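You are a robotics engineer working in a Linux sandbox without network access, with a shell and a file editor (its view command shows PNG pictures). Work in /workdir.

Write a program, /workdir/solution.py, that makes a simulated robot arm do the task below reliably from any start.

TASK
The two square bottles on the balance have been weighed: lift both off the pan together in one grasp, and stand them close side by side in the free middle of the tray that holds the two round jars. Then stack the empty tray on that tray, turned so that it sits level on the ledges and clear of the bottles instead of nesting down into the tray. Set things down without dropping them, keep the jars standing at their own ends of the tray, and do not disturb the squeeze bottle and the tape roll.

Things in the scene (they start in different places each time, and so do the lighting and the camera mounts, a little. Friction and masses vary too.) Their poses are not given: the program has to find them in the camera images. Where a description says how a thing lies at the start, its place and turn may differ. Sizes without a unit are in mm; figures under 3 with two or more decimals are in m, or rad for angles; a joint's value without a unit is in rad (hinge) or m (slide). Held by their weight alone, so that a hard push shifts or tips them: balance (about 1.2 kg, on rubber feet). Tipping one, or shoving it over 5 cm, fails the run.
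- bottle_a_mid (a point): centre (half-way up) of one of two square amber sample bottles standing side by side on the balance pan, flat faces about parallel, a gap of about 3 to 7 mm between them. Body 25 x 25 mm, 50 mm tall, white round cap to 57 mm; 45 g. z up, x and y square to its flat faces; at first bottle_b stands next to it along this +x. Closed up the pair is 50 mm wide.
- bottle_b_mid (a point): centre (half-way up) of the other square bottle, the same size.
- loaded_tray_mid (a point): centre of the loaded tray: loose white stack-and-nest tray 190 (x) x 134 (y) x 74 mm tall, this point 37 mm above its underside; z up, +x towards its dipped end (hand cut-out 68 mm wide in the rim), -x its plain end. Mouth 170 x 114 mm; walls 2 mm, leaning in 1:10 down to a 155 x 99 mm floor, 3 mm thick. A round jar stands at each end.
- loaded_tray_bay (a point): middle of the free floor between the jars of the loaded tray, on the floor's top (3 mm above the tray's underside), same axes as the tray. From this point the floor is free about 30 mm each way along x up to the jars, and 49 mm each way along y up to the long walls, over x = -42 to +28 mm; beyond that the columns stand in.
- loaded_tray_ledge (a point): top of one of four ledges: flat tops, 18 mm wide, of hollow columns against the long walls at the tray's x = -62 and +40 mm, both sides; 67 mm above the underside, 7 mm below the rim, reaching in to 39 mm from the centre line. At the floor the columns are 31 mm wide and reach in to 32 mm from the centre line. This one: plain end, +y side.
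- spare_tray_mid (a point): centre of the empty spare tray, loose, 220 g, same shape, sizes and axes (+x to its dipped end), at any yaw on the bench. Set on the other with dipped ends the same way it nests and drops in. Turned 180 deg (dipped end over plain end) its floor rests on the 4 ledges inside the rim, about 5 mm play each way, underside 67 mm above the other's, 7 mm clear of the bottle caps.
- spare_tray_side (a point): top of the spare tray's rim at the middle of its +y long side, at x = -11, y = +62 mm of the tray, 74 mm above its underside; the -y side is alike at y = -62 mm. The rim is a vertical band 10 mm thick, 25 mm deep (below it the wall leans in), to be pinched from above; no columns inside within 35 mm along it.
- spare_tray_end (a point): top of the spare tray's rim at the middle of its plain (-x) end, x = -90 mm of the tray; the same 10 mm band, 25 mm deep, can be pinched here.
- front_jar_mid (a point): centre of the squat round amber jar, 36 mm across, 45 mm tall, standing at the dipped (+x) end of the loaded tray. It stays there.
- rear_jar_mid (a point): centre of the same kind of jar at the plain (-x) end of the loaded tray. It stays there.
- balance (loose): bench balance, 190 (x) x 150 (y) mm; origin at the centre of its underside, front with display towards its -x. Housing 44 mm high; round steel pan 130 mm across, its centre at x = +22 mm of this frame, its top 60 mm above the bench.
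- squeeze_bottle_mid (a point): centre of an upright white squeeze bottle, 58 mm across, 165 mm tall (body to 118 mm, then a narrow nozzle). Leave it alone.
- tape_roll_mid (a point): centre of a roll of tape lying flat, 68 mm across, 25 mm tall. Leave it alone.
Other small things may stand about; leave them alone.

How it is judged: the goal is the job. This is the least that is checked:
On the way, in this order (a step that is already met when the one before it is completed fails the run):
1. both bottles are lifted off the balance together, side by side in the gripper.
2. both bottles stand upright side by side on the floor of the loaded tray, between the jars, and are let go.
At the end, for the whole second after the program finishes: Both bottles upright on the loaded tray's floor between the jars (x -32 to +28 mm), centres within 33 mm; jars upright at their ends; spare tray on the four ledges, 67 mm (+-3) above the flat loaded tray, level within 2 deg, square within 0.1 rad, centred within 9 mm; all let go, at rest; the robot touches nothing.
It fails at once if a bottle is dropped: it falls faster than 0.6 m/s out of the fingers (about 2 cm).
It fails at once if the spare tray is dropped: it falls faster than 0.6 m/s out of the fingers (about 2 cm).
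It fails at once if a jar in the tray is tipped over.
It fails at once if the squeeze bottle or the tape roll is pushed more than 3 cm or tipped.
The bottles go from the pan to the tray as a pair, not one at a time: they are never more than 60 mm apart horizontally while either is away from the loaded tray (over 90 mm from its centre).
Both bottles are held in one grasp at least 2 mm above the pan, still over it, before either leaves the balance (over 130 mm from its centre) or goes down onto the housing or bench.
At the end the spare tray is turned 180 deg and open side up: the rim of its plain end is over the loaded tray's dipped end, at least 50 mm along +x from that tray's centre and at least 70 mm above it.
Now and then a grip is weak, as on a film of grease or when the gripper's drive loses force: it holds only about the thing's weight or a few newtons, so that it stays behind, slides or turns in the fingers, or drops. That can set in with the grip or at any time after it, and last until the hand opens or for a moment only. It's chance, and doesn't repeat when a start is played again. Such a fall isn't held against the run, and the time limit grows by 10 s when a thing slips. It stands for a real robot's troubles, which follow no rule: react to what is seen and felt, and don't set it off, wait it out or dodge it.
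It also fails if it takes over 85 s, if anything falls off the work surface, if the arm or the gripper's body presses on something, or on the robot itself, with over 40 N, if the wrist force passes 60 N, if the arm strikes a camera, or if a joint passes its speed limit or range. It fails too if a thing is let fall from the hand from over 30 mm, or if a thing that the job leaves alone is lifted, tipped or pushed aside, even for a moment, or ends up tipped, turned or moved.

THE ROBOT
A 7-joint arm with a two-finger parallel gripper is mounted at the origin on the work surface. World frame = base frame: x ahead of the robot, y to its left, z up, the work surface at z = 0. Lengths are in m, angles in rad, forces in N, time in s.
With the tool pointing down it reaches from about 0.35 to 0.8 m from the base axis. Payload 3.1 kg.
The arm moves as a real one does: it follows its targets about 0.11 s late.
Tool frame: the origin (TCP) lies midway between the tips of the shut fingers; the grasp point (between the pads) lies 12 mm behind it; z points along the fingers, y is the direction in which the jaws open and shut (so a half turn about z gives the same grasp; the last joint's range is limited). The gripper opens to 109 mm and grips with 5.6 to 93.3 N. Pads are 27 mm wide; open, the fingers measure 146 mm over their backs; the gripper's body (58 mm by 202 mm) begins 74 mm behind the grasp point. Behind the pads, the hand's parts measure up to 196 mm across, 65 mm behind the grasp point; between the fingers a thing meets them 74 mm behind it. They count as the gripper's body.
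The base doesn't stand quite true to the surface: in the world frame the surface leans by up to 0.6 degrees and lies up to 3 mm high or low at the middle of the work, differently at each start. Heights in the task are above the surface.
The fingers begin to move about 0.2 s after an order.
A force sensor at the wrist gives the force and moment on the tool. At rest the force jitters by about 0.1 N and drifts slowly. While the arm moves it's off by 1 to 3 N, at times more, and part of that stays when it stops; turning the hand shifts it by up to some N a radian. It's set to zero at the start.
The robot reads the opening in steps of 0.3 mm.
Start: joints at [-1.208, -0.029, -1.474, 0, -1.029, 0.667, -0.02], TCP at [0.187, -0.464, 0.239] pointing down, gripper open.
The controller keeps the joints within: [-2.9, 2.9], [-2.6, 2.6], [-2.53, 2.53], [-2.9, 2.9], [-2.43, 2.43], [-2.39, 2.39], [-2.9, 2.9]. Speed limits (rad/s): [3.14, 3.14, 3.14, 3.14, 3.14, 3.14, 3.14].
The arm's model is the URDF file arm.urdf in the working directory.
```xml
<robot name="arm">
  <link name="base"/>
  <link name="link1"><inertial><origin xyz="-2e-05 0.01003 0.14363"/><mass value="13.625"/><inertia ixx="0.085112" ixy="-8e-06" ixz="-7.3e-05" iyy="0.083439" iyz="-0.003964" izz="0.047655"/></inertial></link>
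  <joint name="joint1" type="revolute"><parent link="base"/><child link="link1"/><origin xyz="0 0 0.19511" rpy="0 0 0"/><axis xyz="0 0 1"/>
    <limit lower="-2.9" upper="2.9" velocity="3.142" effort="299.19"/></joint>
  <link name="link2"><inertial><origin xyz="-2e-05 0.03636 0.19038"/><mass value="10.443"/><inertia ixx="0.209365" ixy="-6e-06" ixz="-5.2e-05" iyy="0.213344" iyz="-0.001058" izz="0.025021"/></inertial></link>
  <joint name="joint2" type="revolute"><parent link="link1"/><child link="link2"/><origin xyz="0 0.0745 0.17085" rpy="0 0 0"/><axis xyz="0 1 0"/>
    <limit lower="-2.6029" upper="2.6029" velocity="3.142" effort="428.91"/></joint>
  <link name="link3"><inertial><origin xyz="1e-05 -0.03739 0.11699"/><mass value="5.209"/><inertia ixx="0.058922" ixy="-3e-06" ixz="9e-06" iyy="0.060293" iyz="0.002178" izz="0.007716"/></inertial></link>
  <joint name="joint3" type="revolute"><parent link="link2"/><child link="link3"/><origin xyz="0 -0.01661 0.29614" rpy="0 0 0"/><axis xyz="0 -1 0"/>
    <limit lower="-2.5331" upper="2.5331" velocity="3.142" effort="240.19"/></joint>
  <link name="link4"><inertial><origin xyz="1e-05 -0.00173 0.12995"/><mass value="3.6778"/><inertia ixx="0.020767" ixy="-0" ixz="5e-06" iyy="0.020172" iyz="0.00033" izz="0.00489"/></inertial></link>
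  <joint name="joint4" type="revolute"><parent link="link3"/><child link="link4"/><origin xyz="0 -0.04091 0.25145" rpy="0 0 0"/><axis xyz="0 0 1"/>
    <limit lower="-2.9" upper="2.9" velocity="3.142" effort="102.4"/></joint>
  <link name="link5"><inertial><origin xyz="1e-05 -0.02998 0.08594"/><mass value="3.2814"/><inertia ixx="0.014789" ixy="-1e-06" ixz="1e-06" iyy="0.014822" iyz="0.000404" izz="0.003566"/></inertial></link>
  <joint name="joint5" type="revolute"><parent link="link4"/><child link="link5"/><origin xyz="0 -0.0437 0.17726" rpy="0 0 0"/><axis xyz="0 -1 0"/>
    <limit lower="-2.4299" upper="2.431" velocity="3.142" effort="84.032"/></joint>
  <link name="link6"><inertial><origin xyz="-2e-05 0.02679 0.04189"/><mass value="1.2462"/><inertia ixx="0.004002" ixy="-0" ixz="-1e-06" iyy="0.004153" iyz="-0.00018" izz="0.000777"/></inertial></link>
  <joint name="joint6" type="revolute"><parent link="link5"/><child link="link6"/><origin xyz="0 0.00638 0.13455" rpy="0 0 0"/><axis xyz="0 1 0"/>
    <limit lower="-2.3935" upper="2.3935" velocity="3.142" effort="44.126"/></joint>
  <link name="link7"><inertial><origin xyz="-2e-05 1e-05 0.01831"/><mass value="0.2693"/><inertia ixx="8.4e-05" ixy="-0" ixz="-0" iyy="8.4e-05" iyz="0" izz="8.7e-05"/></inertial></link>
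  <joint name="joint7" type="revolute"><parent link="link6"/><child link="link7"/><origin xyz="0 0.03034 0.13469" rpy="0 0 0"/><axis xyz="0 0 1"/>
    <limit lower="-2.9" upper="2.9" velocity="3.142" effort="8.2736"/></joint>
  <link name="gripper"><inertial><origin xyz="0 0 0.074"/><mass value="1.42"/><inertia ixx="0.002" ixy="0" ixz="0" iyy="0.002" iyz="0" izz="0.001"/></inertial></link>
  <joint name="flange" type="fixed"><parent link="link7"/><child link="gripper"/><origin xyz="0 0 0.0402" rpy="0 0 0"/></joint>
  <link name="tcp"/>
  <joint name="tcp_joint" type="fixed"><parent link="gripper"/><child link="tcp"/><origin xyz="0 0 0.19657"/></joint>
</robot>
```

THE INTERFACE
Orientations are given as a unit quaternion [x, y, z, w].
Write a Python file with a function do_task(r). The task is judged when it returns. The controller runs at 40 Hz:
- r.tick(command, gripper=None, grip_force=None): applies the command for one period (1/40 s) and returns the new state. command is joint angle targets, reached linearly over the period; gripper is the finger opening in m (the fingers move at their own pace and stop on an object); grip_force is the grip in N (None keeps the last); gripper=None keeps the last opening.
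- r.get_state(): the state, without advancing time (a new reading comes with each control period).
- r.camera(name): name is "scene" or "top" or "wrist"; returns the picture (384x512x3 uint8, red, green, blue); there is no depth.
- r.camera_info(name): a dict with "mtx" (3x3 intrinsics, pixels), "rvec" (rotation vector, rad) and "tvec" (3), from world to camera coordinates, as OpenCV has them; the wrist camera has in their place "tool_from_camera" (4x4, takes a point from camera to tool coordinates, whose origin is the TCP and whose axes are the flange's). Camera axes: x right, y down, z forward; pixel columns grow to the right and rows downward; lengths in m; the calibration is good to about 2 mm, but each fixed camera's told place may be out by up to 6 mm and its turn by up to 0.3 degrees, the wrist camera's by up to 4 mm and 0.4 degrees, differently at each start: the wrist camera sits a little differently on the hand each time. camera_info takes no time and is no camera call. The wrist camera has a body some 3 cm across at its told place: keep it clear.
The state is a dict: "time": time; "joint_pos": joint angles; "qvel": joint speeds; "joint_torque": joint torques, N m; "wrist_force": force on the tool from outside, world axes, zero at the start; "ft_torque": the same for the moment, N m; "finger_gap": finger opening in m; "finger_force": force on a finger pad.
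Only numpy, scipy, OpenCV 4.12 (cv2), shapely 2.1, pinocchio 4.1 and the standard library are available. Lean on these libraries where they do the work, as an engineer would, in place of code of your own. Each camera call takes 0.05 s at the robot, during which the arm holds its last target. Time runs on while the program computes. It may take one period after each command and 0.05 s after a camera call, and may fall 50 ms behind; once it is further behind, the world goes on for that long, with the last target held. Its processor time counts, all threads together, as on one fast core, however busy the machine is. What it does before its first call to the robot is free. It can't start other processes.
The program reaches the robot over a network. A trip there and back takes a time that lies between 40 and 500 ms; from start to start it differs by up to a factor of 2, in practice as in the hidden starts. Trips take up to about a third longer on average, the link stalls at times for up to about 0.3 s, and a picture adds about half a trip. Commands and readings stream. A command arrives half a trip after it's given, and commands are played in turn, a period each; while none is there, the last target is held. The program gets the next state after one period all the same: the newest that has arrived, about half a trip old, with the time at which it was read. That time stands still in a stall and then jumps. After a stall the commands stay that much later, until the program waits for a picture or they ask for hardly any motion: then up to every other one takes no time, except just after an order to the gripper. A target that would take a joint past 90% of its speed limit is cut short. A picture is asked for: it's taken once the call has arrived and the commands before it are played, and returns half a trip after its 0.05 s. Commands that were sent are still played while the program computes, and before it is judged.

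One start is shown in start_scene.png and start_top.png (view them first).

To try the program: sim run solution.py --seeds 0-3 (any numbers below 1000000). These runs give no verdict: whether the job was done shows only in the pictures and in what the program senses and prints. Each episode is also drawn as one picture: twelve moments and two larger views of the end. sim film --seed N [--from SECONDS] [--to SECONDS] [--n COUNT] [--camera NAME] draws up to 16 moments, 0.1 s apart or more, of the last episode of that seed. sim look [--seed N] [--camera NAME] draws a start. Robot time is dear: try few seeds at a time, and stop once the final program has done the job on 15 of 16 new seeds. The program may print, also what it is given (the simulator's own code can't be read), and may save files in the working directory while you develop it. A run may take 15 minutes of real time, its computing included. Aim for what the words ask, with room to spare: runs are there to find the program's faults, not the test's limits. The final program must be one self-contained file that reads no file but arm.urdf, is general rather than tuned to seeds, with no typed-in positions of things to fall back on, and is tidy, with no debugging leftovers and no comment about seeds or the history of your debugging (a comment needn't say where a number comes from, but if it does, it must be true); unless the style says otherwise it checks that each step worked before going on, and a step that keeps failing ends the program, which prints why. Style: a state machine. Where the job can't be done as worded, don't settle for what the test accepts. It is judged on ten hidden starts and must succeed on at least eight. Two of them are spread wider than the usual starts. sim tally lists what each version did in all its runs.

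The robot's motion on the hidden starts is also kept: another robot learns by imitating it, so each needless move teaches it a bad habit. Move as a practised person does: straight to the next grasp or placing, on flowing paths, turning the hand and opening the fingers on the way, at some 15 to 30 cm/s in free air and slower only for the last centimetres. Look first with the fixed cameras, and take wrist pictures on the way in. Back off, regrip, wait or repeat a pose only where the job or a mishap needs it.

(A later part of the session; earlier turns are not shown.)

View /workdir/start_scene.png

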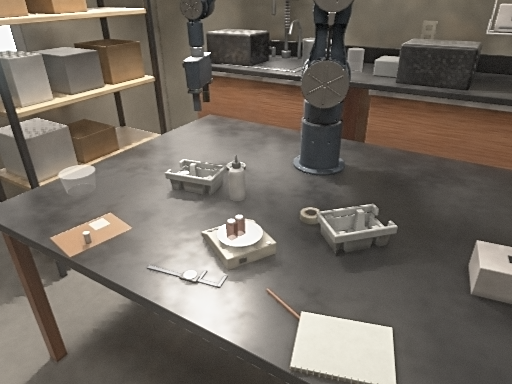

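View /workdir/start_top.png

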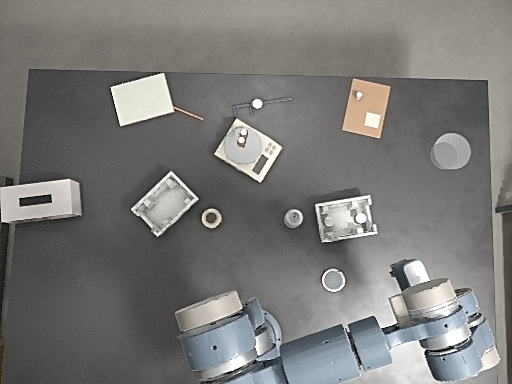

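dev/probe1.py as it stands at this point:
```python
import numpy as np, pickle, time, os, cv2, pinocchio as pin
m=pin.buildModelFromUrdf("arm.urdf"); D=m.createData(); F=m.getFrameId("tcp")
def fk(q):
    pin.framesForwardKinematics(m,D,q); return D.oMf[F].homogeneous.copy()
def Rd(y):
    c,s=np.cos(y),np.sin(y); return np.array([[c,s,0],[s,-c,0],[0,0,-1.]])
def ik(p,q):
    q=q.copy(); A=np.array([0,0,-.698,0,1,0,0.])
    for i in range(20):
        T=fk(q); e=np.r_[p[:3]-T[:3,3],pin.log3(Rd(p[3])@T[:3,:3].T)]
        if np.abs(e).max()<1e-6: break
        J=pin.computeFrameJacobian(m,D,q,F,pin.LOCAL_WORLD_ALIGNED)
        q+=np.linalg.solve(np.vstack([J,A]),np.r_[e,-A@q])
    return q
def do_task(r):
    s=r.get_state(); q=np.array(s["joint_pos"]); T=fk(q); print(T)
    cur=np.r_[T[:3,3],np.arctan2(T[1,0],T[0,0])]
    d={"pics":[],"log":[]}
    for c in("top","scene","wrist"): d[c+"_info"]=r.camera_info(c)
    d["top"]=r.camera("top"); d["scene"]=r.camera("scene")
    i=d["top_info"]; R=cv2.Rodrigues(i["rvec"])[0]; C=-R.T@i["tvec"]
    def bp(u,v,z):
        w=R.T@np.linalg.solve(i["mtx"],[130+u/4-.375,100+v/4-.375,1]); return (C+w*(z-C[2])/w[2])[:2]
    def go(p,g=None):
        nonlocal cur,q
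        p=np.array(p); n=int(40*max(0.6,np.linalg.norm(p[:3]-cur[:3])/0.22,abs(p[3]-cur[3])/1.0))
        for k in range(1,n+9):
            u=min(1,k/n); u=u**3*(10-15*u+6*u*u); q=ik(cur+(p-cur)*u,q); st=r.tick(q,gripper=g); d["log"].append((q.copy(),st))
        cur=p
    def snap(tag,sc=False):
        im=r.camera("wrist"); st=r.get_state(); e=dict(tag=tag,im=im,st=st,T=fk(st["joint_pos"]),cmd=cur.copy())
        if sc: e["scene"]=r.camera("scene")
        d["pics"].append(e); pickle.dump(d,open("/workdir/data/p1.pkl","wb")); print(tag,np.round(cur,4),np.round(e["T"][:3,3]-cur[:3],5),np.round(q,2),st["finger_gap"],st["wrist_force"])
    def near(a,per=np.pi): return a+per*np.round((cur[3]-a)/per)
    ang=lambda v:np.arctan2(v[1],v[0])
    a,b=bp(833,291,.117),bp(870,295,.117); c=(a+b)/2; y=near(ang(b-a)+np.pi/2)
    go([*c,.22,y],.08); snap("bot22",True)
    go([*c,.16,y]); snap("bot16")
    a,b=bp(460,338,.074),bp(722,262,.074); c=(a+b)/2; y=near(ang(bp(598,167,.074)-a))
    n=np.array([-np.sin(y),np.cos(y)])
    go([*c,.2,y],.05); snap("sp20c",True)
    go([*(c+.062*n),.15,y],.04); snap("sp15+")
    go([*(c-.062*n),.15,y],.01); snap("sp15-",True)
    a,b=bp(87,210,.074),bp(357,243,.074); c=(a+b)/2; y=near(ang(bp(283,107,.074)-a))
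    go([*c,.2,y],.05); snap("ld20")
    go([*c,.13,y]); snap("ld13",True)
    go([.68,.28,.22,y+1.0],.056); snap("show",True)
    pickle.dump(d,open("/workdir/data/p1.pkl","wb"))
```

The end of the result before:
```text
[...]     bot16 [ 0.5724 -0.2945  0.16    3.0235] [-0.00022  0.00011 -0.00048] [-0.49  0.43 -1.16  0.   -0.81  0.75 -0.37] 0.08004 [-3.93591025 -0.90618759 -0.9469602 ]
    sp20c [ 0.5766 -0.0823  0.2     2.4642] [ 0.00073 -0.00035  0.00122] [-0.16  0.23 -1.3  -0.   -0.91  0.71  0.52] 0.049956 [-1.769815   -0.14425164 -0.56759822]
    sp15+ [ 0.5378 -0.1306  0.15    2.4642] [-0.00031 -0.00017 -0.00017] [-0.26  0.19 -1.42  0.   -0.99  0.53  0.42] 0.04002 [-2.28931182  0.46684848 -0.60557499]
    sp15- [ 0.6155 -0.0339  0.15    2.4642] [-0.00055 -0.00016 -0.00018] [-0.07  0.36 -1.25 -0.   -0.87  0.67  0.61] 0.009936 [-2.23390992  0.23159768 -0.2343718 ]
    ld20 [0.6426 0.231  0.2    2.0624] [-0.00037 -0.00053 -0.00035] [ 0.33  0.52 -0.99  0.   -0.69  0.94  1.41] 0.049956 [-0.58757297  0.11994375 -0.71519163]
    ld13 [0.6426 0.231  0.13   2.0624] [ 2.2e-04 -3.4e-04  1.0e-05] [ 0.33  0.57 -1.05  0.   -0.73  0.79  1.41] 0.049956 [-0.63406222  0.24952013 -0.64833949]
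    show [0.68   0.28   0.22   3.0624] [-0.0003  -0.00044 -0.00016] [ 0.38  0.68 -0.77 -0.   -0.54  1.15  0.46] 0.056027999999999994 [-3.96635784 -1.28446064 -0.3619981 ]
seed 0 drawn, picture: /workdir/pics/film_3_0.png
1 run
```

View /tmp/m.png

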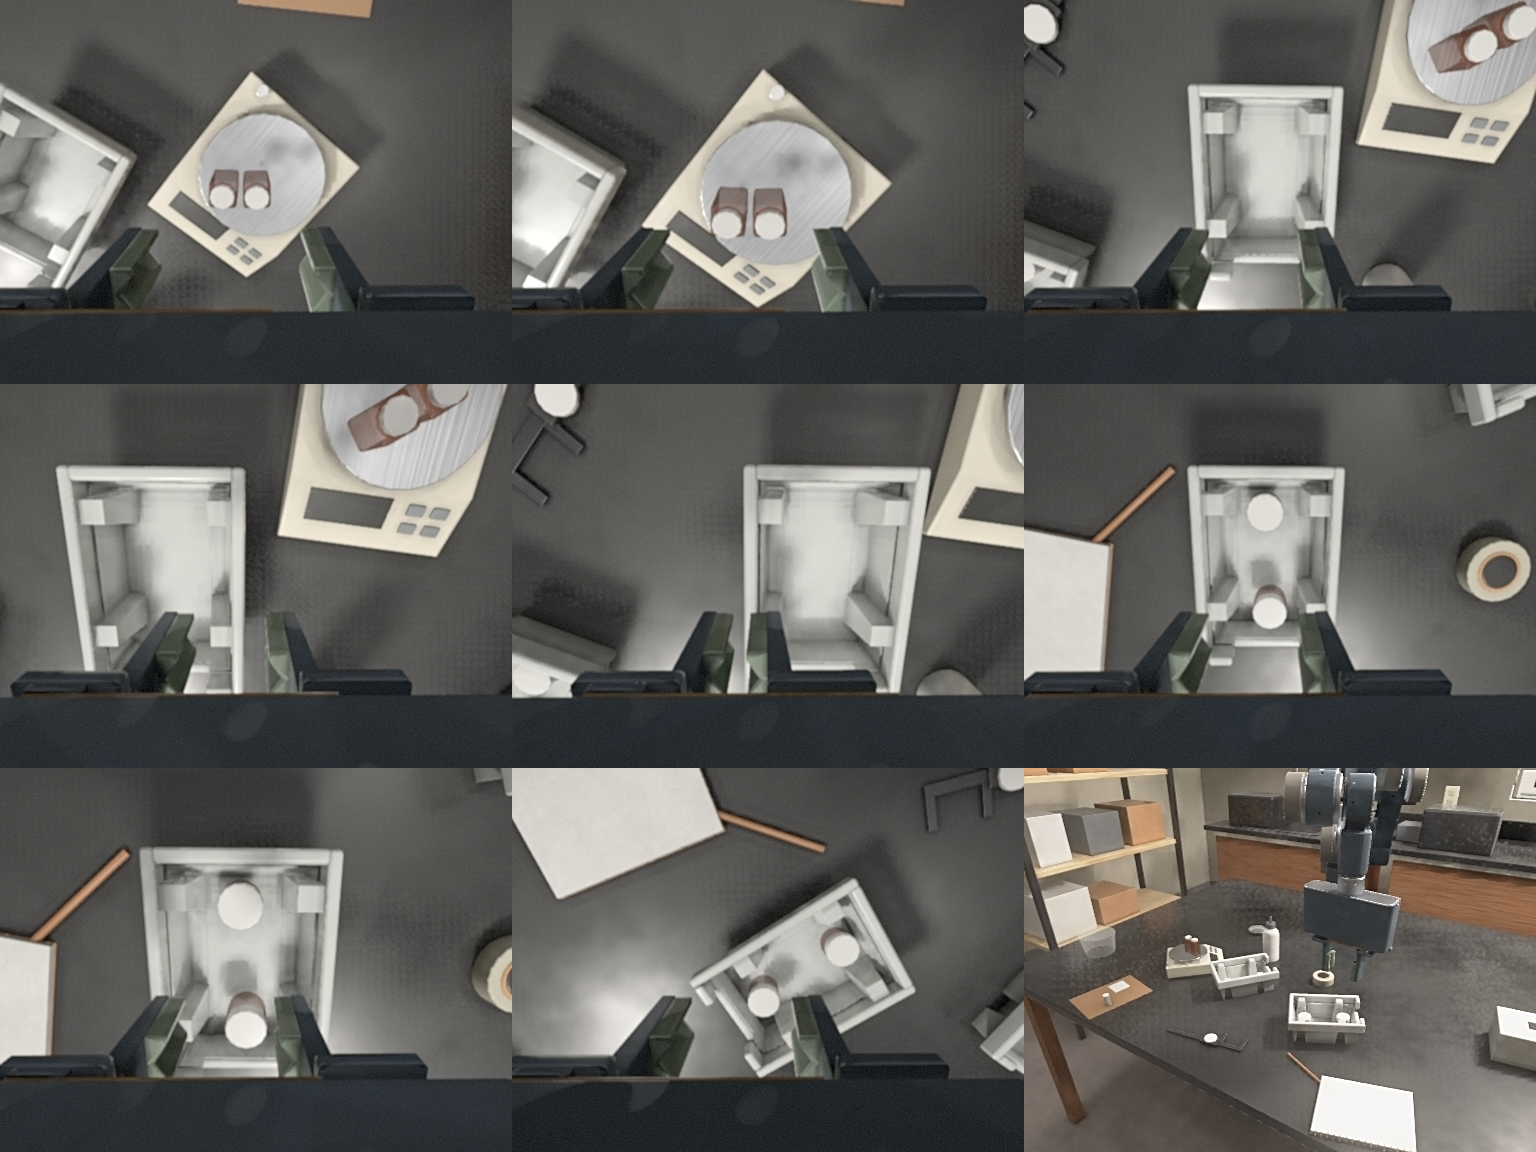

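```bash
cd /workdir; python -c "
import pickle,cv2,numpy as np
d=pickle.load(open('data/p1.pkl','rb'));P=d['pics']
z=lambda im,x,y,w,h,f:cv2.resize(im[y:y+h,x:x+w],None,fx=f,fy=f,interpolation=cv2.INTER_CUBIC)
a=z(P[1]['im'],170,150,128,128,6);b=z(P[3]['im'],30,65,256,256,3);c=z(P[7]['im'],165,80,256,256,3);e=z(P[4]['im'],150,200,128,128,6)
cv2.imwrite('/tmp/m.png',np.vstack([np.hstack([a,b]),np.hstack([c,e])])[...,::-1])
print(P[3]['im'][150,55:85,1],P[3]['im'][150,222:255,1],P[3]['im'][76:110,150,1],sep='\n')
L=d['log']
import matplotlib; matplotlib.use('Agg'); import matplotlib.pyplot as plt
t=[s['time'] for q,s in L]
f,ax=plt.subplots(3,1,figsize=(14,10))
ax[0].plot(t,[s['wrist_force'] for q,s in L]);ax[1].plot(t,[s['finger_gap'] for q,s in L]);ax[2].plot(t,[s['ft_torque'] for q,s in L]);plt.savefig('/tmp/p.png')
"
```

View /tmp/m.png

```text
[ 91  89  93  93  91  92  85  88  83 102 154 200 211 213 211 209 207 209
 206 205 196 184 170 148 136 138 142 139 140 138]
[195 191 186 189 195 197 200 194 187 192 204 216 222 219 218 217 216 217
 217 217 209 191 157 103  46  30  40  41  40  43  46  43  42]
[ 62  63  60  45  49  77 123 160 179 194 204 208 212 213 214 215 218 231
 239 232 210 189 189 209 221 222 219 210 199 187 177 177 183 188]
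Traceback (most recent call last):
  File "<string>", line 9, in <module>
    import matplotlib; matplotlib.use('Agg'); import matplotlib.pyplot as plt
    ^^^^^^^^^^^^^^^^^
ModuleNotFoundError: No module named 'matplotlib'
```

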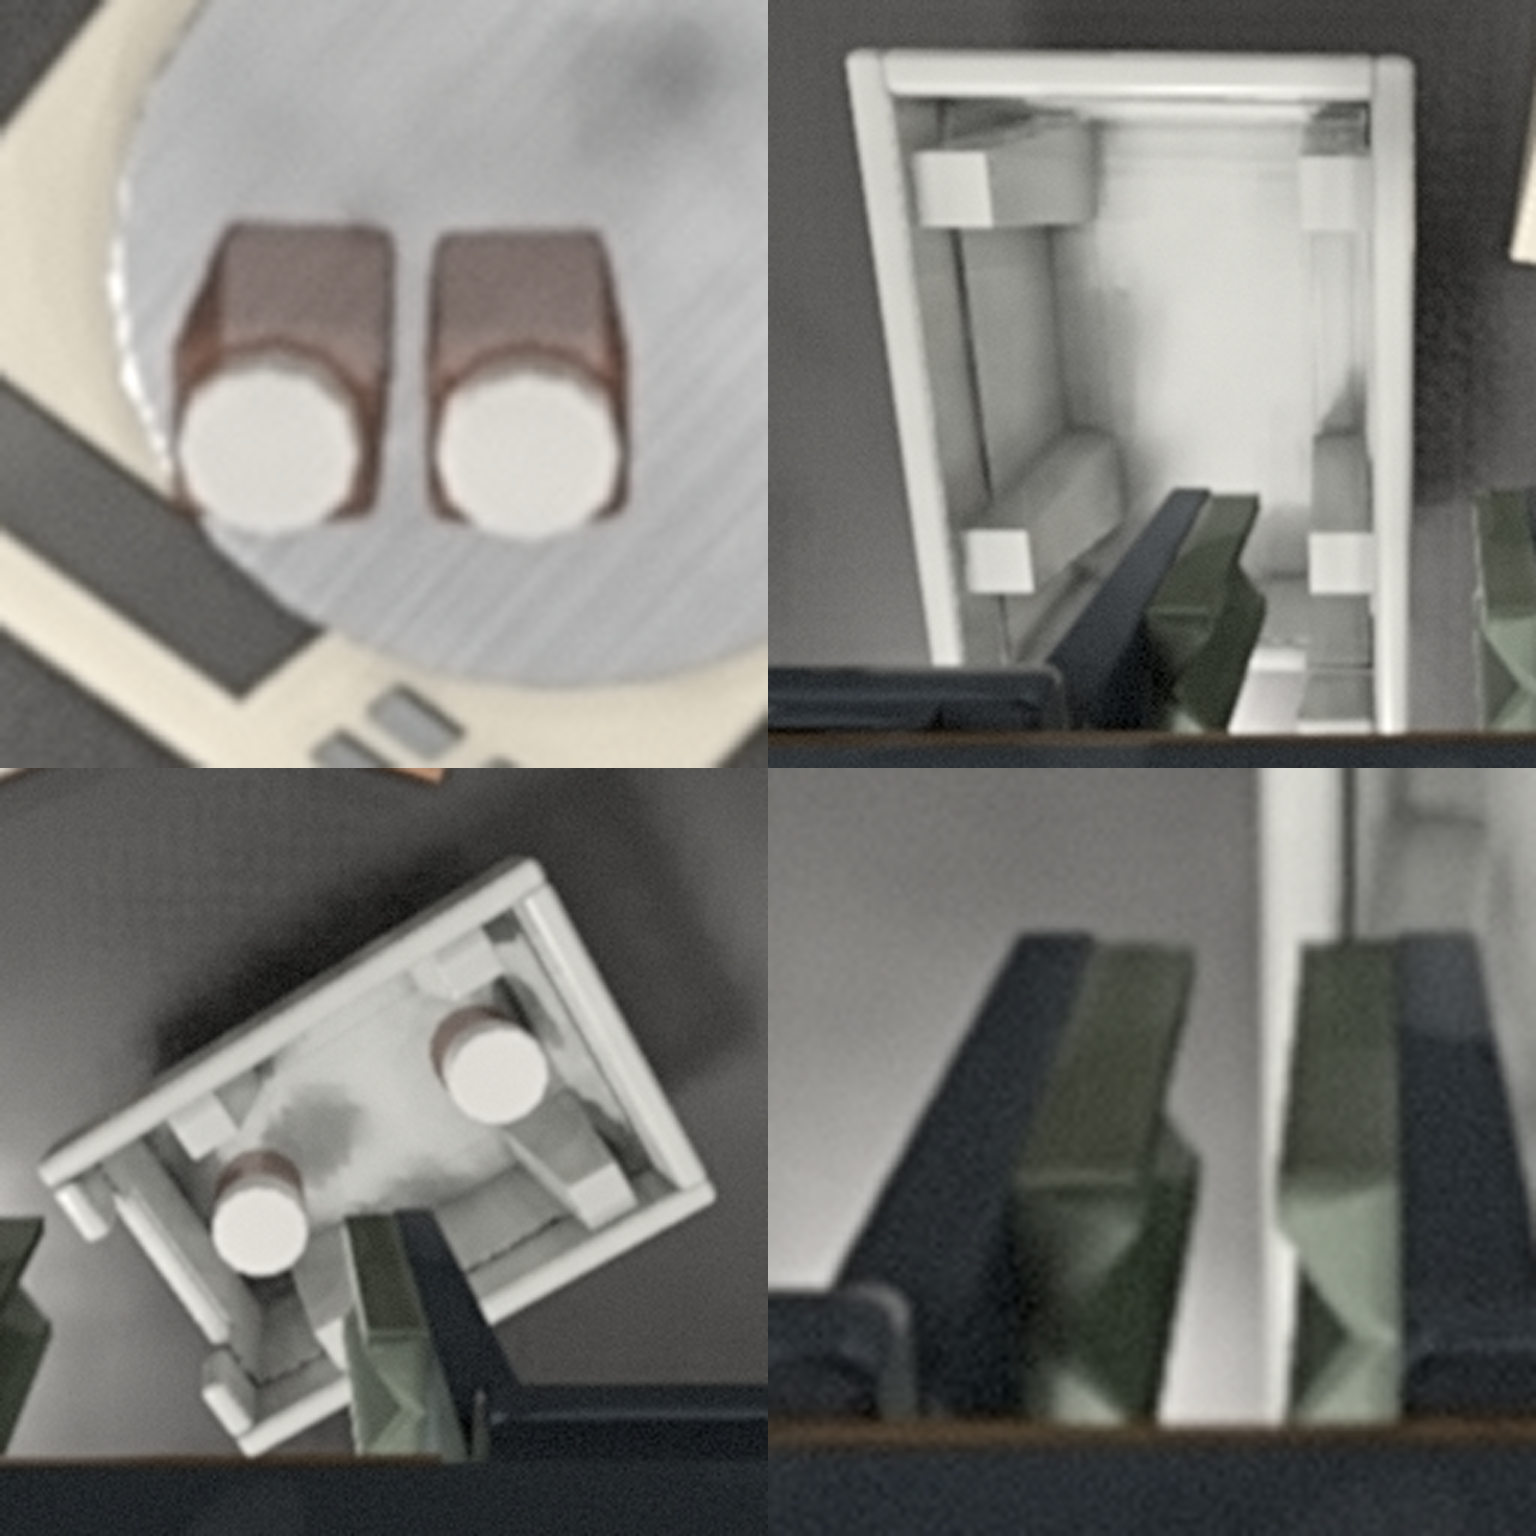

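```bash
cd /workdir; cat > dev/plot.py <<'E'
import cv2,numpy as np
def plot(rows,t,path='/tmp/p.png',W=1500,H=230,marks=()):
    out=[]
    t=np.asarray(t)
    for name,Y in rows:
        Y=np.asarray(Y,float).reshape(len(t),-1); im=np.full((H,W,3),255,np.uint8)
        lo,hi=Y.min(),Y.max()+1e-9
        X=lambda a:(60+(a-t[0])/(t[-1]-t[0])*(W-70))
        st=1 if t[-1]-t[0]>6 else .25
        for a in np.arange(np.ceil(t[0]),t[-1],st):
            cv2.line(im,(int(X(a)),0),(int(X(a)),H),(225,225,225)); cv2.putText(im,f'{a:g}',(int(X(a)),H-3),0,.35,(0,0,0))
        for v in np.linspace(lo,hi,5):
            y=int(H-15-(v-lo)/(hi-lo)*(H-30)); cv2.line(im,(60,y),(W,y),(225,225,225)); cv2.putText(im,f'{v:.3g}',(2,y),0,.4,(0,0,0))
        for k in range(Y.shape[1]):
            cv2.polylines(im,[np.c_[X(t),H-15-(Y[:,k]-lo)/(hi-lo)*(H-30)].astype(np.int32)],False,[(0,0,220),(0,160,0),(220,0,0),(0,0,0)][k%4],1,cv2.LINE_AA)
        for a,s in marks: 
            if t[0]<=a<=t[-1]: cv2.putText(im,s,(int(X(a)),24),0,.35,(120,0,120))
        cv2.putText(im,name,(70,12),0,.45,(0,0,0)); out.append(im)
    cv2.imwrite(path,np.vstack(out))
E
python -c "
import pickle,numpy as np,sys
sys.path.insert(0,'dev');from plot import plot;from probe1 import fk
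L=pickle.load(open('data/p1.pkl','rb'))['log']
t=[s['time'] for q,s in L]
plot([('F',[s['wrist_force'] for q,s in L]),('gap',[s['finger_gap'] for q,s in L]),('M',[s['ft_torque'] for q,s in L]),('err mm',np.clip([1e3*(fk(s['joint_pos'])-fk(q))[:3,3] for q,s in L],-4,4))],t)
"
```

View /tmp/p.png

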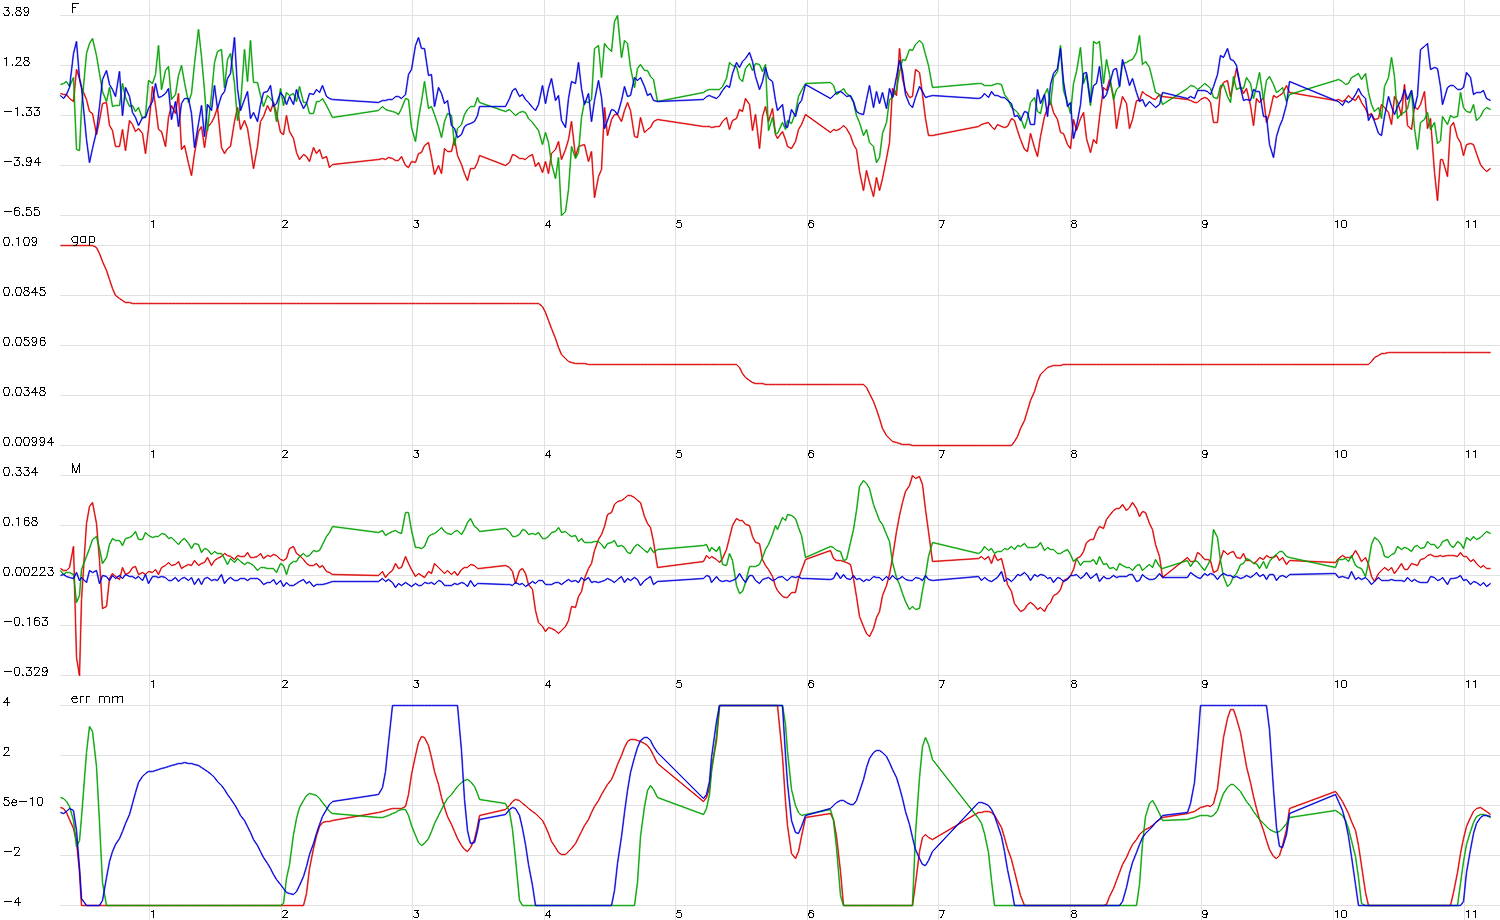

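```bash
cd /workdir; cat > dev/rect.py <<'E'
import pickle,cv2,numpy as np
d=pickle.load(open('data/p1.pkl','rb'));P=d['pics'];K=d['wrist_info']['mtx'];X=d['wrist_info']['tool_from_camera']
def rect(p,c,yaw,z,s=.00033,n=700):
    C=np.linalg.inv(p['T']@X); co,si=np.cos(yaw),np.sin(yaw)
    A=np.array([[co*s,si*s,0],[si*s,-co*s,0],[0,0,z],[0,0,1]]);A[:2,2]=c-A[:2,:2]@[n/2,n/2]
    im=cv2.warpPerspective(p['im'],K@C[:3]@A,(n,n),flags=cv2.WARP_INVERSE_MAP|cv2.INTER_CUBIC)
    for k in range(-110,111,10):
        u=int(n/2+k*1e-3/s); cv2.line(im,(u,0),(u,8),(255,255,0)); cv2.line(im,(0,u),(8,u),(255,255,0))
        if k%20==0: cv2.putText(im,str(k),(u-8,20),0,.35,(255,255,0)); cv2.putText(im,str(-k),(10,u+3),0,.35,(255,255,0))
    return im
def bp(p,u,v,z):
    T=p['T']@X; w=T[:3,:3]@np.linalg.solve(K,[u,v,1]); return (T[:3,3]+w*(z-T[2,3])/w[2])[:2]
cs=np.array([bp(P[0],u,v,.044) for u,v in[(251,71),(359,168),(247,277),(148,204)]]);print(cs,np.linalg.norm(cs-np.roll(cs,1,0),axis=1))
v=cs[0]-cs[3];a=rect(P[0],cs.mean(0),np.arctan2(v[1],v[0]),.044)
b=rect(P[7],P[5]['cmd'][:2],P[5]['cmd'][3],.074);c=rect(P[2],P[2]['cmd'][:2],P[2]['cmd'][3],.074)
e=rect(P[1],P[1]['cmd'][:2],P[1]['cmd'][3],.117,.00012)
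cv2.imwrite('/tmp/m.png',np.vstack([np.hstack([a,b]),np.hstack([c,e])])[...,::-1])
E
python dev/rect.py
```

View /tmp/m.png

```text
[[ 0.67204689 -0.3189683 ]
 [ 0.56065195 -0.42197656]
 [ 0.44406984 -0.28606653]
 [ 0.54768813 -0.18876046]] [0.18005327 0.1517219  0.17906123 0.14214507]
```

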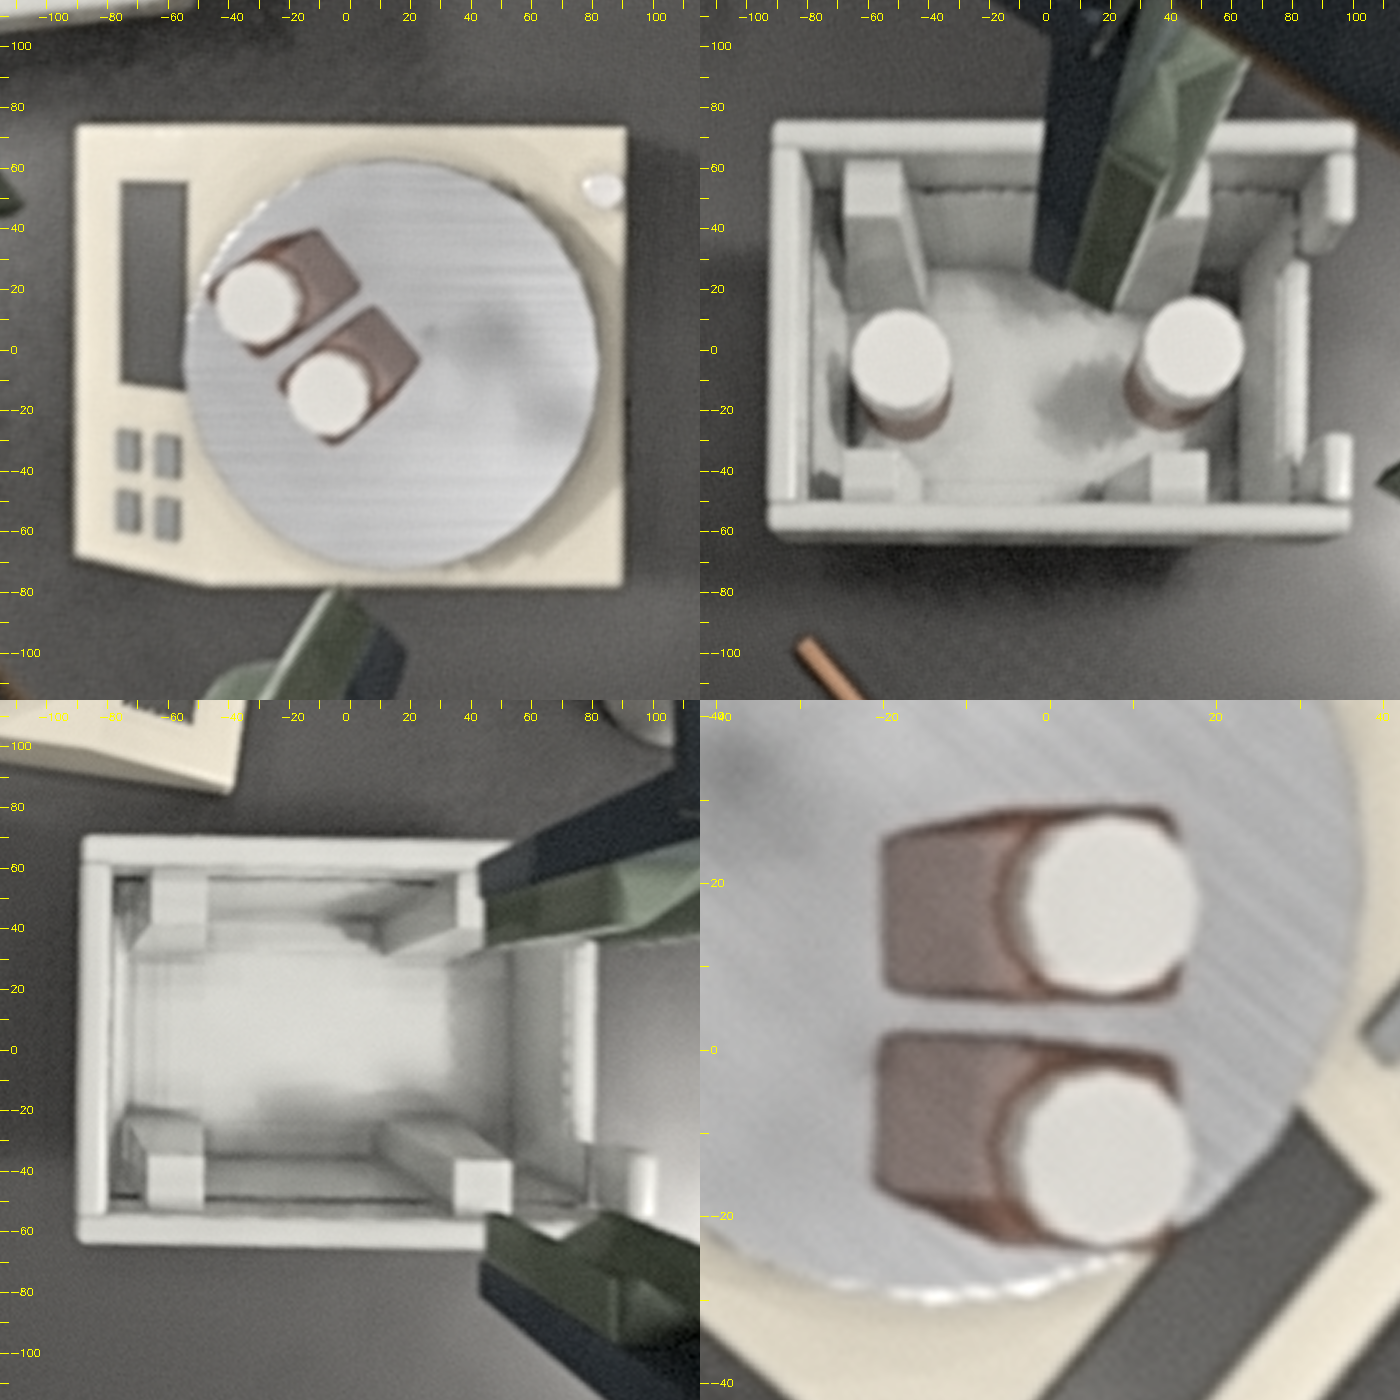

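```bash
cd /workdir; cat > dev/vision.py <<'E'
import itertools

import cv2
import numpy as np
import pinocchio as pin
from scipy.interpolate import BSpline
from scipy.optimize import approx_fprime
from shapely import affinity
from shapely.geometry import LineString, MultiPoint, Point, box

cv2.setNumThreads(1)

# ---------------------------------------------------------------- sizes (m)

TRAY_X, TRAY_Y, TRAY_TOP = 0.095, 0.067, 0.074      # half sizes and height of the rim
RIM_WIDTH, RIM_DEPTH, RIM_ROUND = 0.010, 0.025, 0.002
TRAY_FLOOR, LEDGE_TOP, LEDGE_Y, LEDGE_HALF = 0.003, 0.067, 0.039, 0.009
LEDGE_XS = (-0.062, 0.040)
DIP_HALF = 0.034
JAR_X, JAR_RADIUS, JAR_TOP = 0.049, 0.018, 0.048
BALANCE_X, BALANCE_Y, BALANCE_TOP = 0.095, 0.075, 0.044
BALANCE_KNEE, BALANCE_FRONT = -0.045, 0.022         # the front slopes down from x to this height
PAN_X, PAN_RADIUS, PAN_TOP = 0.022, 0.065, 0.060
BOTTLE_WIDTH, CAP_RADIUS, CAP_TOP = 0.025, 0.0105, 0.057
SQUEEZE_RADIUS, SQUEEZE_SHOULDER, SQUEEZE_TOP = 0.029, 0.118, 0.165
PAD_HALF, FINGER_THICK, FINGER_LENGTH = 0.0135, 0.0185, 0.077
BODY_X, BODY_Y, BODY_START = 0.029, 0.101, 0.086

WORK_CENTRE = np.array([0.55, 0.0])
REACH = (0.25, 0.90)                                # where things are looked for


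# ---------------------------------------------------------------- geometry

def frame(position=(0, 0, 0), turn=(0, 0, 0)):
    """4x4 transform from a position and a rotation vector."""
    out = np.eye(4)
    out[:3, :3] = pin.exp3(np.array(turn, float))
    out[:3, 3] = position
    return out


def flat(x, y, yaw, z=0.0):
    return frame((x, y, z), (0, 0, yaw))


def apply(transform, points):
    return np.asarray(points) @ transform[:3, :3].T + transform[:3, 3]


def heading(transform):
    return np.arctan2(transform[1, 0], transform[0, 0])


def lean(transform):
    """Angle between a frame's z axis and the vertical."""
    return np.arccos(min(1.0, abs(transform[2, 2])))


def wrap(angle):
    return (angle + np.pi) % (2 * np.pi) - np.pi


def corners(xs, ys, zs):
    return np.array(list(itertools.product(xs, ys, zs)))


# ---------------------------------------------------------------- edge models
# A model has one row per edge point: position (3), direction along the edge (3), rounding
# radius, depth of the face below it. Seen from above, the brighter side is on the left.

def line(a, b, step=0.005, radius=0.0, face=0.0):
    a, b = np.array(a, float), np.array(b, float)
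    length = np.linalg.norm(b - a)
    n = max(2, round(length / step))
    points = a + np.outer((np.arange(n) + 0.5) / n, b - a)
    return np.c_[points, np.tile([*(b - a) / length, radius, face], (n, 1))]


def outline(points, **kwargs):
    return np.vstack([line(a, b, **kwargs) for a, b in zip(points, points[1:])])


def circle(x, y, z, radius, n=24):
    a = np.arange(n) * 2 * np.pi / n
    c, s, o = np.cos(a), np.sin(a), np.zeros(n)
    return np.c_[x + radius * c, y + radius * s, z + o, -s, c, o, o, o]


def moved(model, transform):
    return np.c_[apply(transform, model[:, :3]), model[:, 3:6] @ transform[:3, :3].T, model[:, 6:]]


def rim_edges(dip=DIP_HALF):
    x, y, z = TRAY_X - RIM_ROUND, TRAY_Y - RIM_ROUND, TRAY_TOP - RIM_ROUND
    return outline([(x, dip, z), (x, y, z), (-x, y, z), (-x, -y, z), (x, -y, z), (x, -dip, z)],
                   radius=RIM_ROUND, face=RIM_DEPTH - 2 * RIM_ROUND)


def ledge_edges():
    parts = []
    for x in LEDGE_XS:
        a, b, y, wall, z = x - LEDGE_HALF, x + LEDGE_HALF, LEDGE_Y, LEDGE_Y + 0.014, LEDGE_TOP
        parts.append(outline([(a, wall, z), (a, y, z), (b, y, z), (b, wall, z)], step=0.004))
        parts.append(outline([(b, -wall, z), (b, -y, z), (a, -y, z), (a, -wall, z)], step=0.004))
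    return np.vstack(parts)


def rectangle(x0, x1, y0, y1, z):
    return outline([(x0, y0, z), (x1, y0, z), (x1, y1, z), (x0, y1, z), (x0, y0, z)])


def housing_edges():
    x, y, k, top, low = BALANCE_X, BALANCE_Y, BALANCE_KNEE, BALANCE_TOP, BALANCE_FRONT
    return np.vstack([outline([(k, -y, top), (x, -y, top), (x, y, top), (k, y, top)], face=0.035),
                      outline([(k, y, top), (-x, y, low), (-x, -y, low), (k, -y, top)], face=0.018)])


def fingertip_edges(gap):
    """The pads' corners nearest the wrist camera, in the tool frame."""
    x, y = -PAD_HALF, gap / 2
    return np.vstack([line((x, y + 0.002, 0), (x, y + 0.012, 0), step=0.001),
                      line((x, -y - 0.012, 0), (x, -y - 0.002, 0), step=0.001)])


def hand_boxes(gap):
    """Boxes around the parts of the hand that the wrist camera sees, in the tool frame."""
    boxes = [corners((-0.022, 0.03), (-0.13, 0.13), (-0.088, -0.12))]
    for side in (1, -1):
        inner = side * (gap / 2 - 0.001)
        boxes.append(corners((-0.016, 0.016), (inner, inner + side * 0.021), (0.001, -0.09)))
        boxes.append(corners((-0.022, 0.022), (inner + side * 0.012, inner + side * 0.062), (-0.07, -0.09)))
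    return boxes


RIM = rim_edges()
TRAY = np.vstack([RIM, ledge_edges()])
HOUSING = housing_edges()
CAP = circle(0, 0, CAP_TOP, CAP_RADIUS, 32)
MOUTH = rectangle(TRAY_X - RIM_WIDTH, RIM_WIDTH - TRAY_X, RIM_WIDTH - TRAY_Y, TRAY_Y - RIM_WIDTH, TRAY_TOP)
DISPLAY = rectangle(-0.053, -0.078, -0.010, 0.058, 0.034)


# ---------------------------------------------------------------- pictures

class View:
    """A picture with its camera. `tool` is the hand's pose, for the wrist camera only."""

    def __init__(self, name, image, info, tool=None, gap=None):
        self.name, self.image, self.mtx, self.tool, self.gap = name, image, np.array(info["mtx"]), tool, gap
        self.grey = cv2.cvtColor(image, cv2.COLOR_RGB2GRAY).astype(np.float32)
        if tool is None:
            self.told = np.linalg.inv(frame(np.ravel(info["tvec"]), np.ravel(info["rvec"])))
        else:
            self.told = tool @ np.array(info["tool_from_camera"])
        self.pose = self.told

    def project(self, points, pose=None):
        """Pixels and depths of world points."""
        pose = self.pose if pose is None else pose
        local = (np.asarray(points) - pose[:3, 3]) @ pose[:3, :3] @ self.mtx.T
        return local[..., :2] / local[..., 2:], local[..., 2]

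    def project_edges(self, model, pose=None):
        """Pixels of edge points given in the world, and the normals towards their darker side."""
        pixels, depth = self.project(model[:, :3], pose)
        along = self.project(model[:, :3] + 1e-4 * model[:, 3:6], pose)[0] - pixels
        normals = np.c_[-along[:, 1], along[:, 0]] / np.linalg.norm(along, axis=1)[:, None]
        return pixels + normals * (self.mtx[0, 0] * model[:, 6] / depth)[:, None], normals

    def brightness(self, points):
        return sample(self.grey, self.project(points)[0])

    def edge_strength(self, model):
        """Brightness step across each edge point, squashed into -1..1."""
        pixels, normals = self.project_edges(model)
        step = sample(self.grey, pixels - normals) - sample(self.grey, pixels + normals)
        return step / (np.abs(step) + 30)


def sample(image, pixels):
    points = np.asarray(pixels, np.float32)
    rows = points.reshape(len(points), -1, 2)
    return cv2.remap(image, rows, None, cv2.INTER_LINEAR, borderMode=cv2.BORDER_REPLICATE).reshape(
        points.shape[:-1] + image.shape[2:])


def gradient_field(grey, blur):
    """Brightness gradient with its length squashed, so that edges count and contrast hardly does."""
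    smooth = cv2.GaussianBlur(grey, (0, 0), 0.7)
    field = np.dstack([cv2.Sobel(smooth, -1, 1, 0), cv2.Sobel(smooth, -1, 0, 1)]) / 8
    field /= np.linalg.norm(field, axis=2, keepdims=True) + 12
    return cv2.GaussianBlur(field, (0, 0), blur)


class Finder:
    """Finds a flat outline anywhere on the bench by correlating it with a plan view."""
    CELL, ORIGIN, SHAPE = 0.004, np.array([0.0, -0.8]), (400, 256)

    def __init__(self, model, height, turn):
        self.height = height
        self.yaws = np.arange(0, turn, np.radians(5))
        self.spectra = []
        for yaw in self.yaws:
            turned = moved(model, flat(0, 0, yaw))
            cells = np.round(turned[:, :2] / self.CELL).astype(int)
            template = np.zeros((*self.SHAPE, 2), np.float32)
            np.add.at(template, (cells[:, 1], cells[:, 0]), np.c_[-turned[:, 4], turned[:, 3]] / len(model))
            self.spectra.append(cv2.dft(template))
        self.places = np.dstack(np.meshgrid(*map(np.arange, self.SHAPE[::-1]))) * self.CELL + self.ORIGIN
        radius = np.linalg.norm(self.places, axis=2)
        self.outside = (radius < REACH[0]) | (radius > REACH[1])

    def search(self, view, count, apart):
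        """The best `count` matches as (score, x, y, yaw)."""
        plan = view.brightness(np.dstack([self.places, np.full(self.SHAPE, self.height)]))
        spectrum = cv2.dft(gradient_field(plan, 0.7))
        scores = np.array([cv2.idft(cv2.mulSpectrums(spectrum, s, 0, conjB=True), flags=cv2.DFT_SCALE)[..., 0]
                           for s in self.spectra])
        best = np.where(self.outside, -1, scores.max(axis=0))
        found = []
        for _ in range(count):
            cell = np.unravel_index(best.argmax(), best.shape)
            found.append((best[cell], *self.places[cell], self.yaws[scores[:, cell[0], cell[1]].argmax()]))
            cv2.circle(best, (int(cell[1]), int(cell[0])), round(apart / self.CELL), -1, -1)
        return found
E
cat > dev/t_coarse.py <<'E'
import sys,pickle,time; sys.path.insert(0,'dev')
from vision import *
d=pickle.load(open('data/p1.pkl','rb'))
FT=Finder(np.vstack([rim_edges(0.0001),MOUTH]),TRAY_TOP,np.pi)
FB=Finder(np.vstack([HOUSING,DISPLAY,DISPLAY]),0.04,2*np.pi)
FS=Finder(np.vstack([circle(0,0,0,.028,40),circle(0,0,0,.013,20)*[1,1,1,-1,-1,1,1,1]]),0.115,0.01)
for s in range(48):
    v=View('top',cv2.imread(f'data/look/top_{s}.png')[...,::-1].copy(),d['top_info'])
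    t=time.process_time(); a=FT.search(v,4,.1); b=FB.search(v,2,.1); c=FS.search(v,3,.04); t=time.process_time()-t
    print(s,round(t,3),[round(float(x[0]),2) for x in a],[round(float(x[0]),2) for x in b],[np.round(x[:3],2).tolist() for x in c])
E
python dev/t_coarse.py
```

```text
0 1.112 [0.49, 0.44, 0.28, 0.26] [0.6, 0.5] [[0.65, 0.38, -0.11], [0.52, 0.41, 0.12], [0.37, 0.75, -0.4]]
1 0.164 [0.51, 0.48, 0.28, 0.28] [0.68, 0.4] [[0.63, 0.37, 0.07], [0.54, 0.41, -0.1], [0.34, 0.45, 0.18]]
2 0.201 [0.54, 0.39, 0.28, 0.23] [0.68, 0.39] [[0.61, 0.44, -0.13], [0.51, 0.41, 0.13], [0.36, 0.39, -0.3]]
3 0.141 [0.44, 0.43, 0.27, 0.18] [0.65, 0.4] [[0.64, 0.4, 0.1], [0.53, 0.43, -0.16], [0.39, 0.57, 0.29]]
4 0.175 [0.4, 0.38, 0.29, 0.26] [0.67, 0.36] [[0.59, 0.38, 0.14], [0.52, 0.41, -0.14], [0.37, 0.5, 0.04]]
5 0.141 [0.49, 0.48, 0.3, 0.27] [0.69, 0.45] [[0.62, 0.42, -0.14], [0.54, 0.4, 0.16], [0.38, 0.55, 0.06]]
6 0.148 [0.45, 0.41, 0.25, 0.25] [0.67, 0.41] [[0.59, 0.36, 0.08], [0.49, 0.37, -0.09], [0.39, 0.49, 0.15]]
7 0.152 [0.47, 0.47, 0.29, 0.28] [0.69, 0.42] [[0.66, 0.44, 0.1], [0.53, 0.38, -0.18], [0.36, 0.53, -0.04]]
8 0.169 [0.41, 0.39, 0.28, 0.26] [0.67, 0.46] [[0.66, 0.37, -0.13], [0.52, 0.41, 0.13], [0.35, 0.54, -0.36]]
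9 0.145 [0.53, 0.5, 0.3, 0.29] [0.7, 0.41] [[0.65, 0.37, 0.08], [0.57, 0.33, -0.04], [0.41, 0.33, -0.18]]
10 0.143 [0.53, 0.5, 0.28, 0.27] [0.6, 0.43] [[0.65, 0.38, -0.12], [0.52, 0.42, 0.08], [0.35, 0.76, -0.4]]
11 0.143 [0.51, 0.43, 0.3, 0.27] [0.68, 0.37] [[0.62, 0.41, 0.15], [0.59, 0.41, -0.18], [0.38, 0.5, 0.13]]
12 0.143 [0.53, 0.47, 0.27, 0.25] [0.72, 0.47] [[0.64, 0.4, 0.1], [0.53, 0.31, -0.25], [0.41, 0.4, -0.14]]
13 0.433 [0.39, 0.37, 0.27, 0.26] [0.66, 0.36] [[0.64, 0.41, -0.12], [0.52, 0.43, 0.12], [0.35, 0.53, 0.26]]
14 0.19 [0.52, 0.44, 0.29, 0.18] [0.66, 0.42] [[0.65, 0.4, -0.1], [0.53, 0.39, 0.14], [0.38, 0.41, -0.23]]
15 0.182 [0.42, 0.39, 0.23, 0.17] [0.66, 0.44] [[0.6, 0.38, -0.15], [0.49, 0.41, 0.13], [0.37, 0.54, -0.05]]
16 0.141 [0.49, 0.46, 0.3, 0.29] [0.73, 0.47] [[0.57, 0.53, 0.2], [0.55, 0.38, -0.15], [0.35, 0.47, -0.2]]
17 0.224 [0.45, 0.35, 0.27, 0.17] [0.64, 0.45] [[0.6, 0.43, -0.12], [0.51, 0.36, 0.08], [0.38, 0.48, 0.12]]
18 0.169 [0.47, 0.42, 0.25, 0.21] [0.68, 0.47] [[0.62, 0.44, -0.14], [0.52, 0.41, 0.09], [0.35, 0.56, 0.22]]
19 0.141 [0.43, 0.43, 0.28, 0.21] [0.67, 0.43] [[0.63, 0.36, 0.14], [0.51, 0.38, -0.14], [0.37, 0.48, 0.36]]
20 0.141 [0.51, 0.49, 0.28, 0.27] [0.67, 0.34] [[0.66, 0.44, -0.16], [0.57, 0.39, 0.13], [0.33, 0.5, 0.2]]
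21 0.141 [0.47, 0.41, 0.29, 0.26] [0.66, 0.39] [[0.6, 0.38, -0.13], [0.47, 0.39, 0.11], [0.38, 0.74, -0.38]]
22 0.139 [0.5, 0.47, 0.27, 0.17] [0.71, 0.38] [[0.66, 0.39, -0.16], [0.48, 0.4, 0.09], [0.42, 0.47, -0.05]]
23 0.143 [0.55, 0.41, 0.23, 0.19] [0.69, 0.37] [[0.61, 0.37, -0.18], [0.55, 0.43, 0.09], [0.38, 0.63, 0.12]]
24 0.145 [0.53, 0.4, 0.26, 0.26] [0.69, 0.41] [[0.67, 0.35, -0.1], [0.56, 0.32, 0.07], [0.39, 0.44, -0.01]]
25 0.143 [0.5, 0.42, 0.22, 0.17] [0.67, 0.41] [[0.6, 0.42, -0.12], [0.56, 0.3, 0.02], [0.4, 0.48, -0.26]]
26 0.358 [0.5, 0.39, 0.26, 0.25] [0.59, 0.36] [[0.66, 0.38, -0.12], [0.53, 0.42, 0.13], [0.37, 0.74, -0.41]]
27 0.21 [0.54, 0.46, 0.26, 0.17] [0.68, 0.33] [[0.64, 0.46, 0.09], [0.56, 0.37, -0.13], [0.37, 0.54, 0.06]]
28 0.166 [0.45, 0.42, 0.32, 0.21] [0.66, 0.37] [[0.59, 0.37, -0.18], [0.53, 0.38, 0.16], [0.34, 0.45, 0.27]]
29 0.143 [0.5, 0.41, 0.29, 0.22] [0.7, 0.39] [[0.58, 0.26, 0.19], [0.51, 0.39, -0.12], [0.37, 0.42, 0.11]]
30 0.517 [0.49, 0.48, 0.3, 0.27] [0.69, 0.44] [[0.64, 0.38, -0.15], [0.45, 0.38, 0.21], [0.38, 0.48, -0.19]]
31 0.169 [0.44, 0.39, 0.25, 0.23] [0.63, 0.41] [[0.64, 0.4, 0.1], [0.57, 0.38, -0.11], [0.38, 0.45, -0.02]]
32 0.171 [0.48, 0.37, 0.29, 0.2] [0.68, 0.37] [[0.55, 0.4, 0.14], [0.51, 0.39, -0.09], [0.38, 0.78, -0.39]]
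33 0.141 [0.5, 0.42, 0.26, 0.21] [0.67, 0.41] [[0.61, 0.28, 0.24], [0.45, 0.45, 0.07], [0.45, 0.28, -0.2]]
34 0.141 [0.5, 0.39, 0.27, 0.19] [0.65, 0.37] [[0.58, 0.38, -0.14], [0.58, 0.42, 0.16], [0.38, 0.46, 0.06]]
35 0.142 [0.49, 0.42, 0.28, 0.23] [0.68, 0.36] [[0.6, 0.28, 0.04], [0.48, 0.38, -0.1], [0.37, 0.39, -0.24]]
36 0.14 [0.51, 0.47, 0.29, 0.22] [0.67, 0.38] [[0.65, 0.37, 0.11], [0.53, 0.39, -0.15], [0.36, 0.42, -0.01]]
37 0.408 [0.52, 0.42, 0.29, 0.29] [0.69, 0.44] [[0.61, 0.38, -0.13], [0.51, 0.39, 0.08], [0.34, 0.74, -0.42]]
38 0.217 [0.5, 0.44, 0.31, 0.21] [0.67, 0.44] [[0.62, 0.43, 0.07], [0.53, 0.38, -0.17], [0.37, 0.53, 0.09]]
39 0.172 [0.42, 0.36, 0.24, 0.2] [0.68, 0.34] [[0.67, 0.38, -0.08], [0.56, 0.36, 0.1], [0.35, 0.47, 0.15]]
40 0.143 [0.45, 0.42, 0.29, 0.27] [0.67, 0.38] [[0.59, 0.38, -0.19], [0.5, 0.38, 0.12], [0.39, 0.47, 0.29]]
41 0.15 [0.42, 0.4, 0.22, 0.15] [0.68, 0.47] [[0.65, 0.44, 0.1], [0.5, 0.42, -0.1], [0.39, 0.53, -0.23]]
42 0.147 [0.42, 0.4, 0.28, 0.19] [0.65, 0.36] [[0.61, 0.44, -0.12], [0.48, 0.41, 0.1], [0.37, 0.58, -0.03]]
43 0.151 [0.54, 0.44, 0.29, 0.21] [0.67, 0.42] [[0.62, 0.4, -0.12], [0.52, 0.4, 0.08], [0.37, 0.75, -0.41]]
44 0.152 [0.52, 0.52, 0.29, 0.26] [0.66, 0.38] [[0.63, 0.34, -0.1], [0.55, 0.38, 0.13], [0.38, 0.47, 0.21]]
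45 0.139 [0.48, 0.39, 0.28, 0.25] [0.69, 0.37] [[0.63, 0.41, 0.06], [0.43, 0.44, -0.17], [0.36, 0.76, -0.42]]
46 0.141 [0.48, 0.44, 0.31, 0.24] [0.63, 0.37] [[0.63, 0.4, -0.12], [0.51, 0.42, 0.01], [0.36, 0.78, -0.4]]
47 0.14 [0.46, 0.38, 0.23, 0.18] [0.69, 0.46] [[0.61, 0.41, -0.15], [0.54, 0.38, 0.15], [0.38, 0.78, -0.4]]
```

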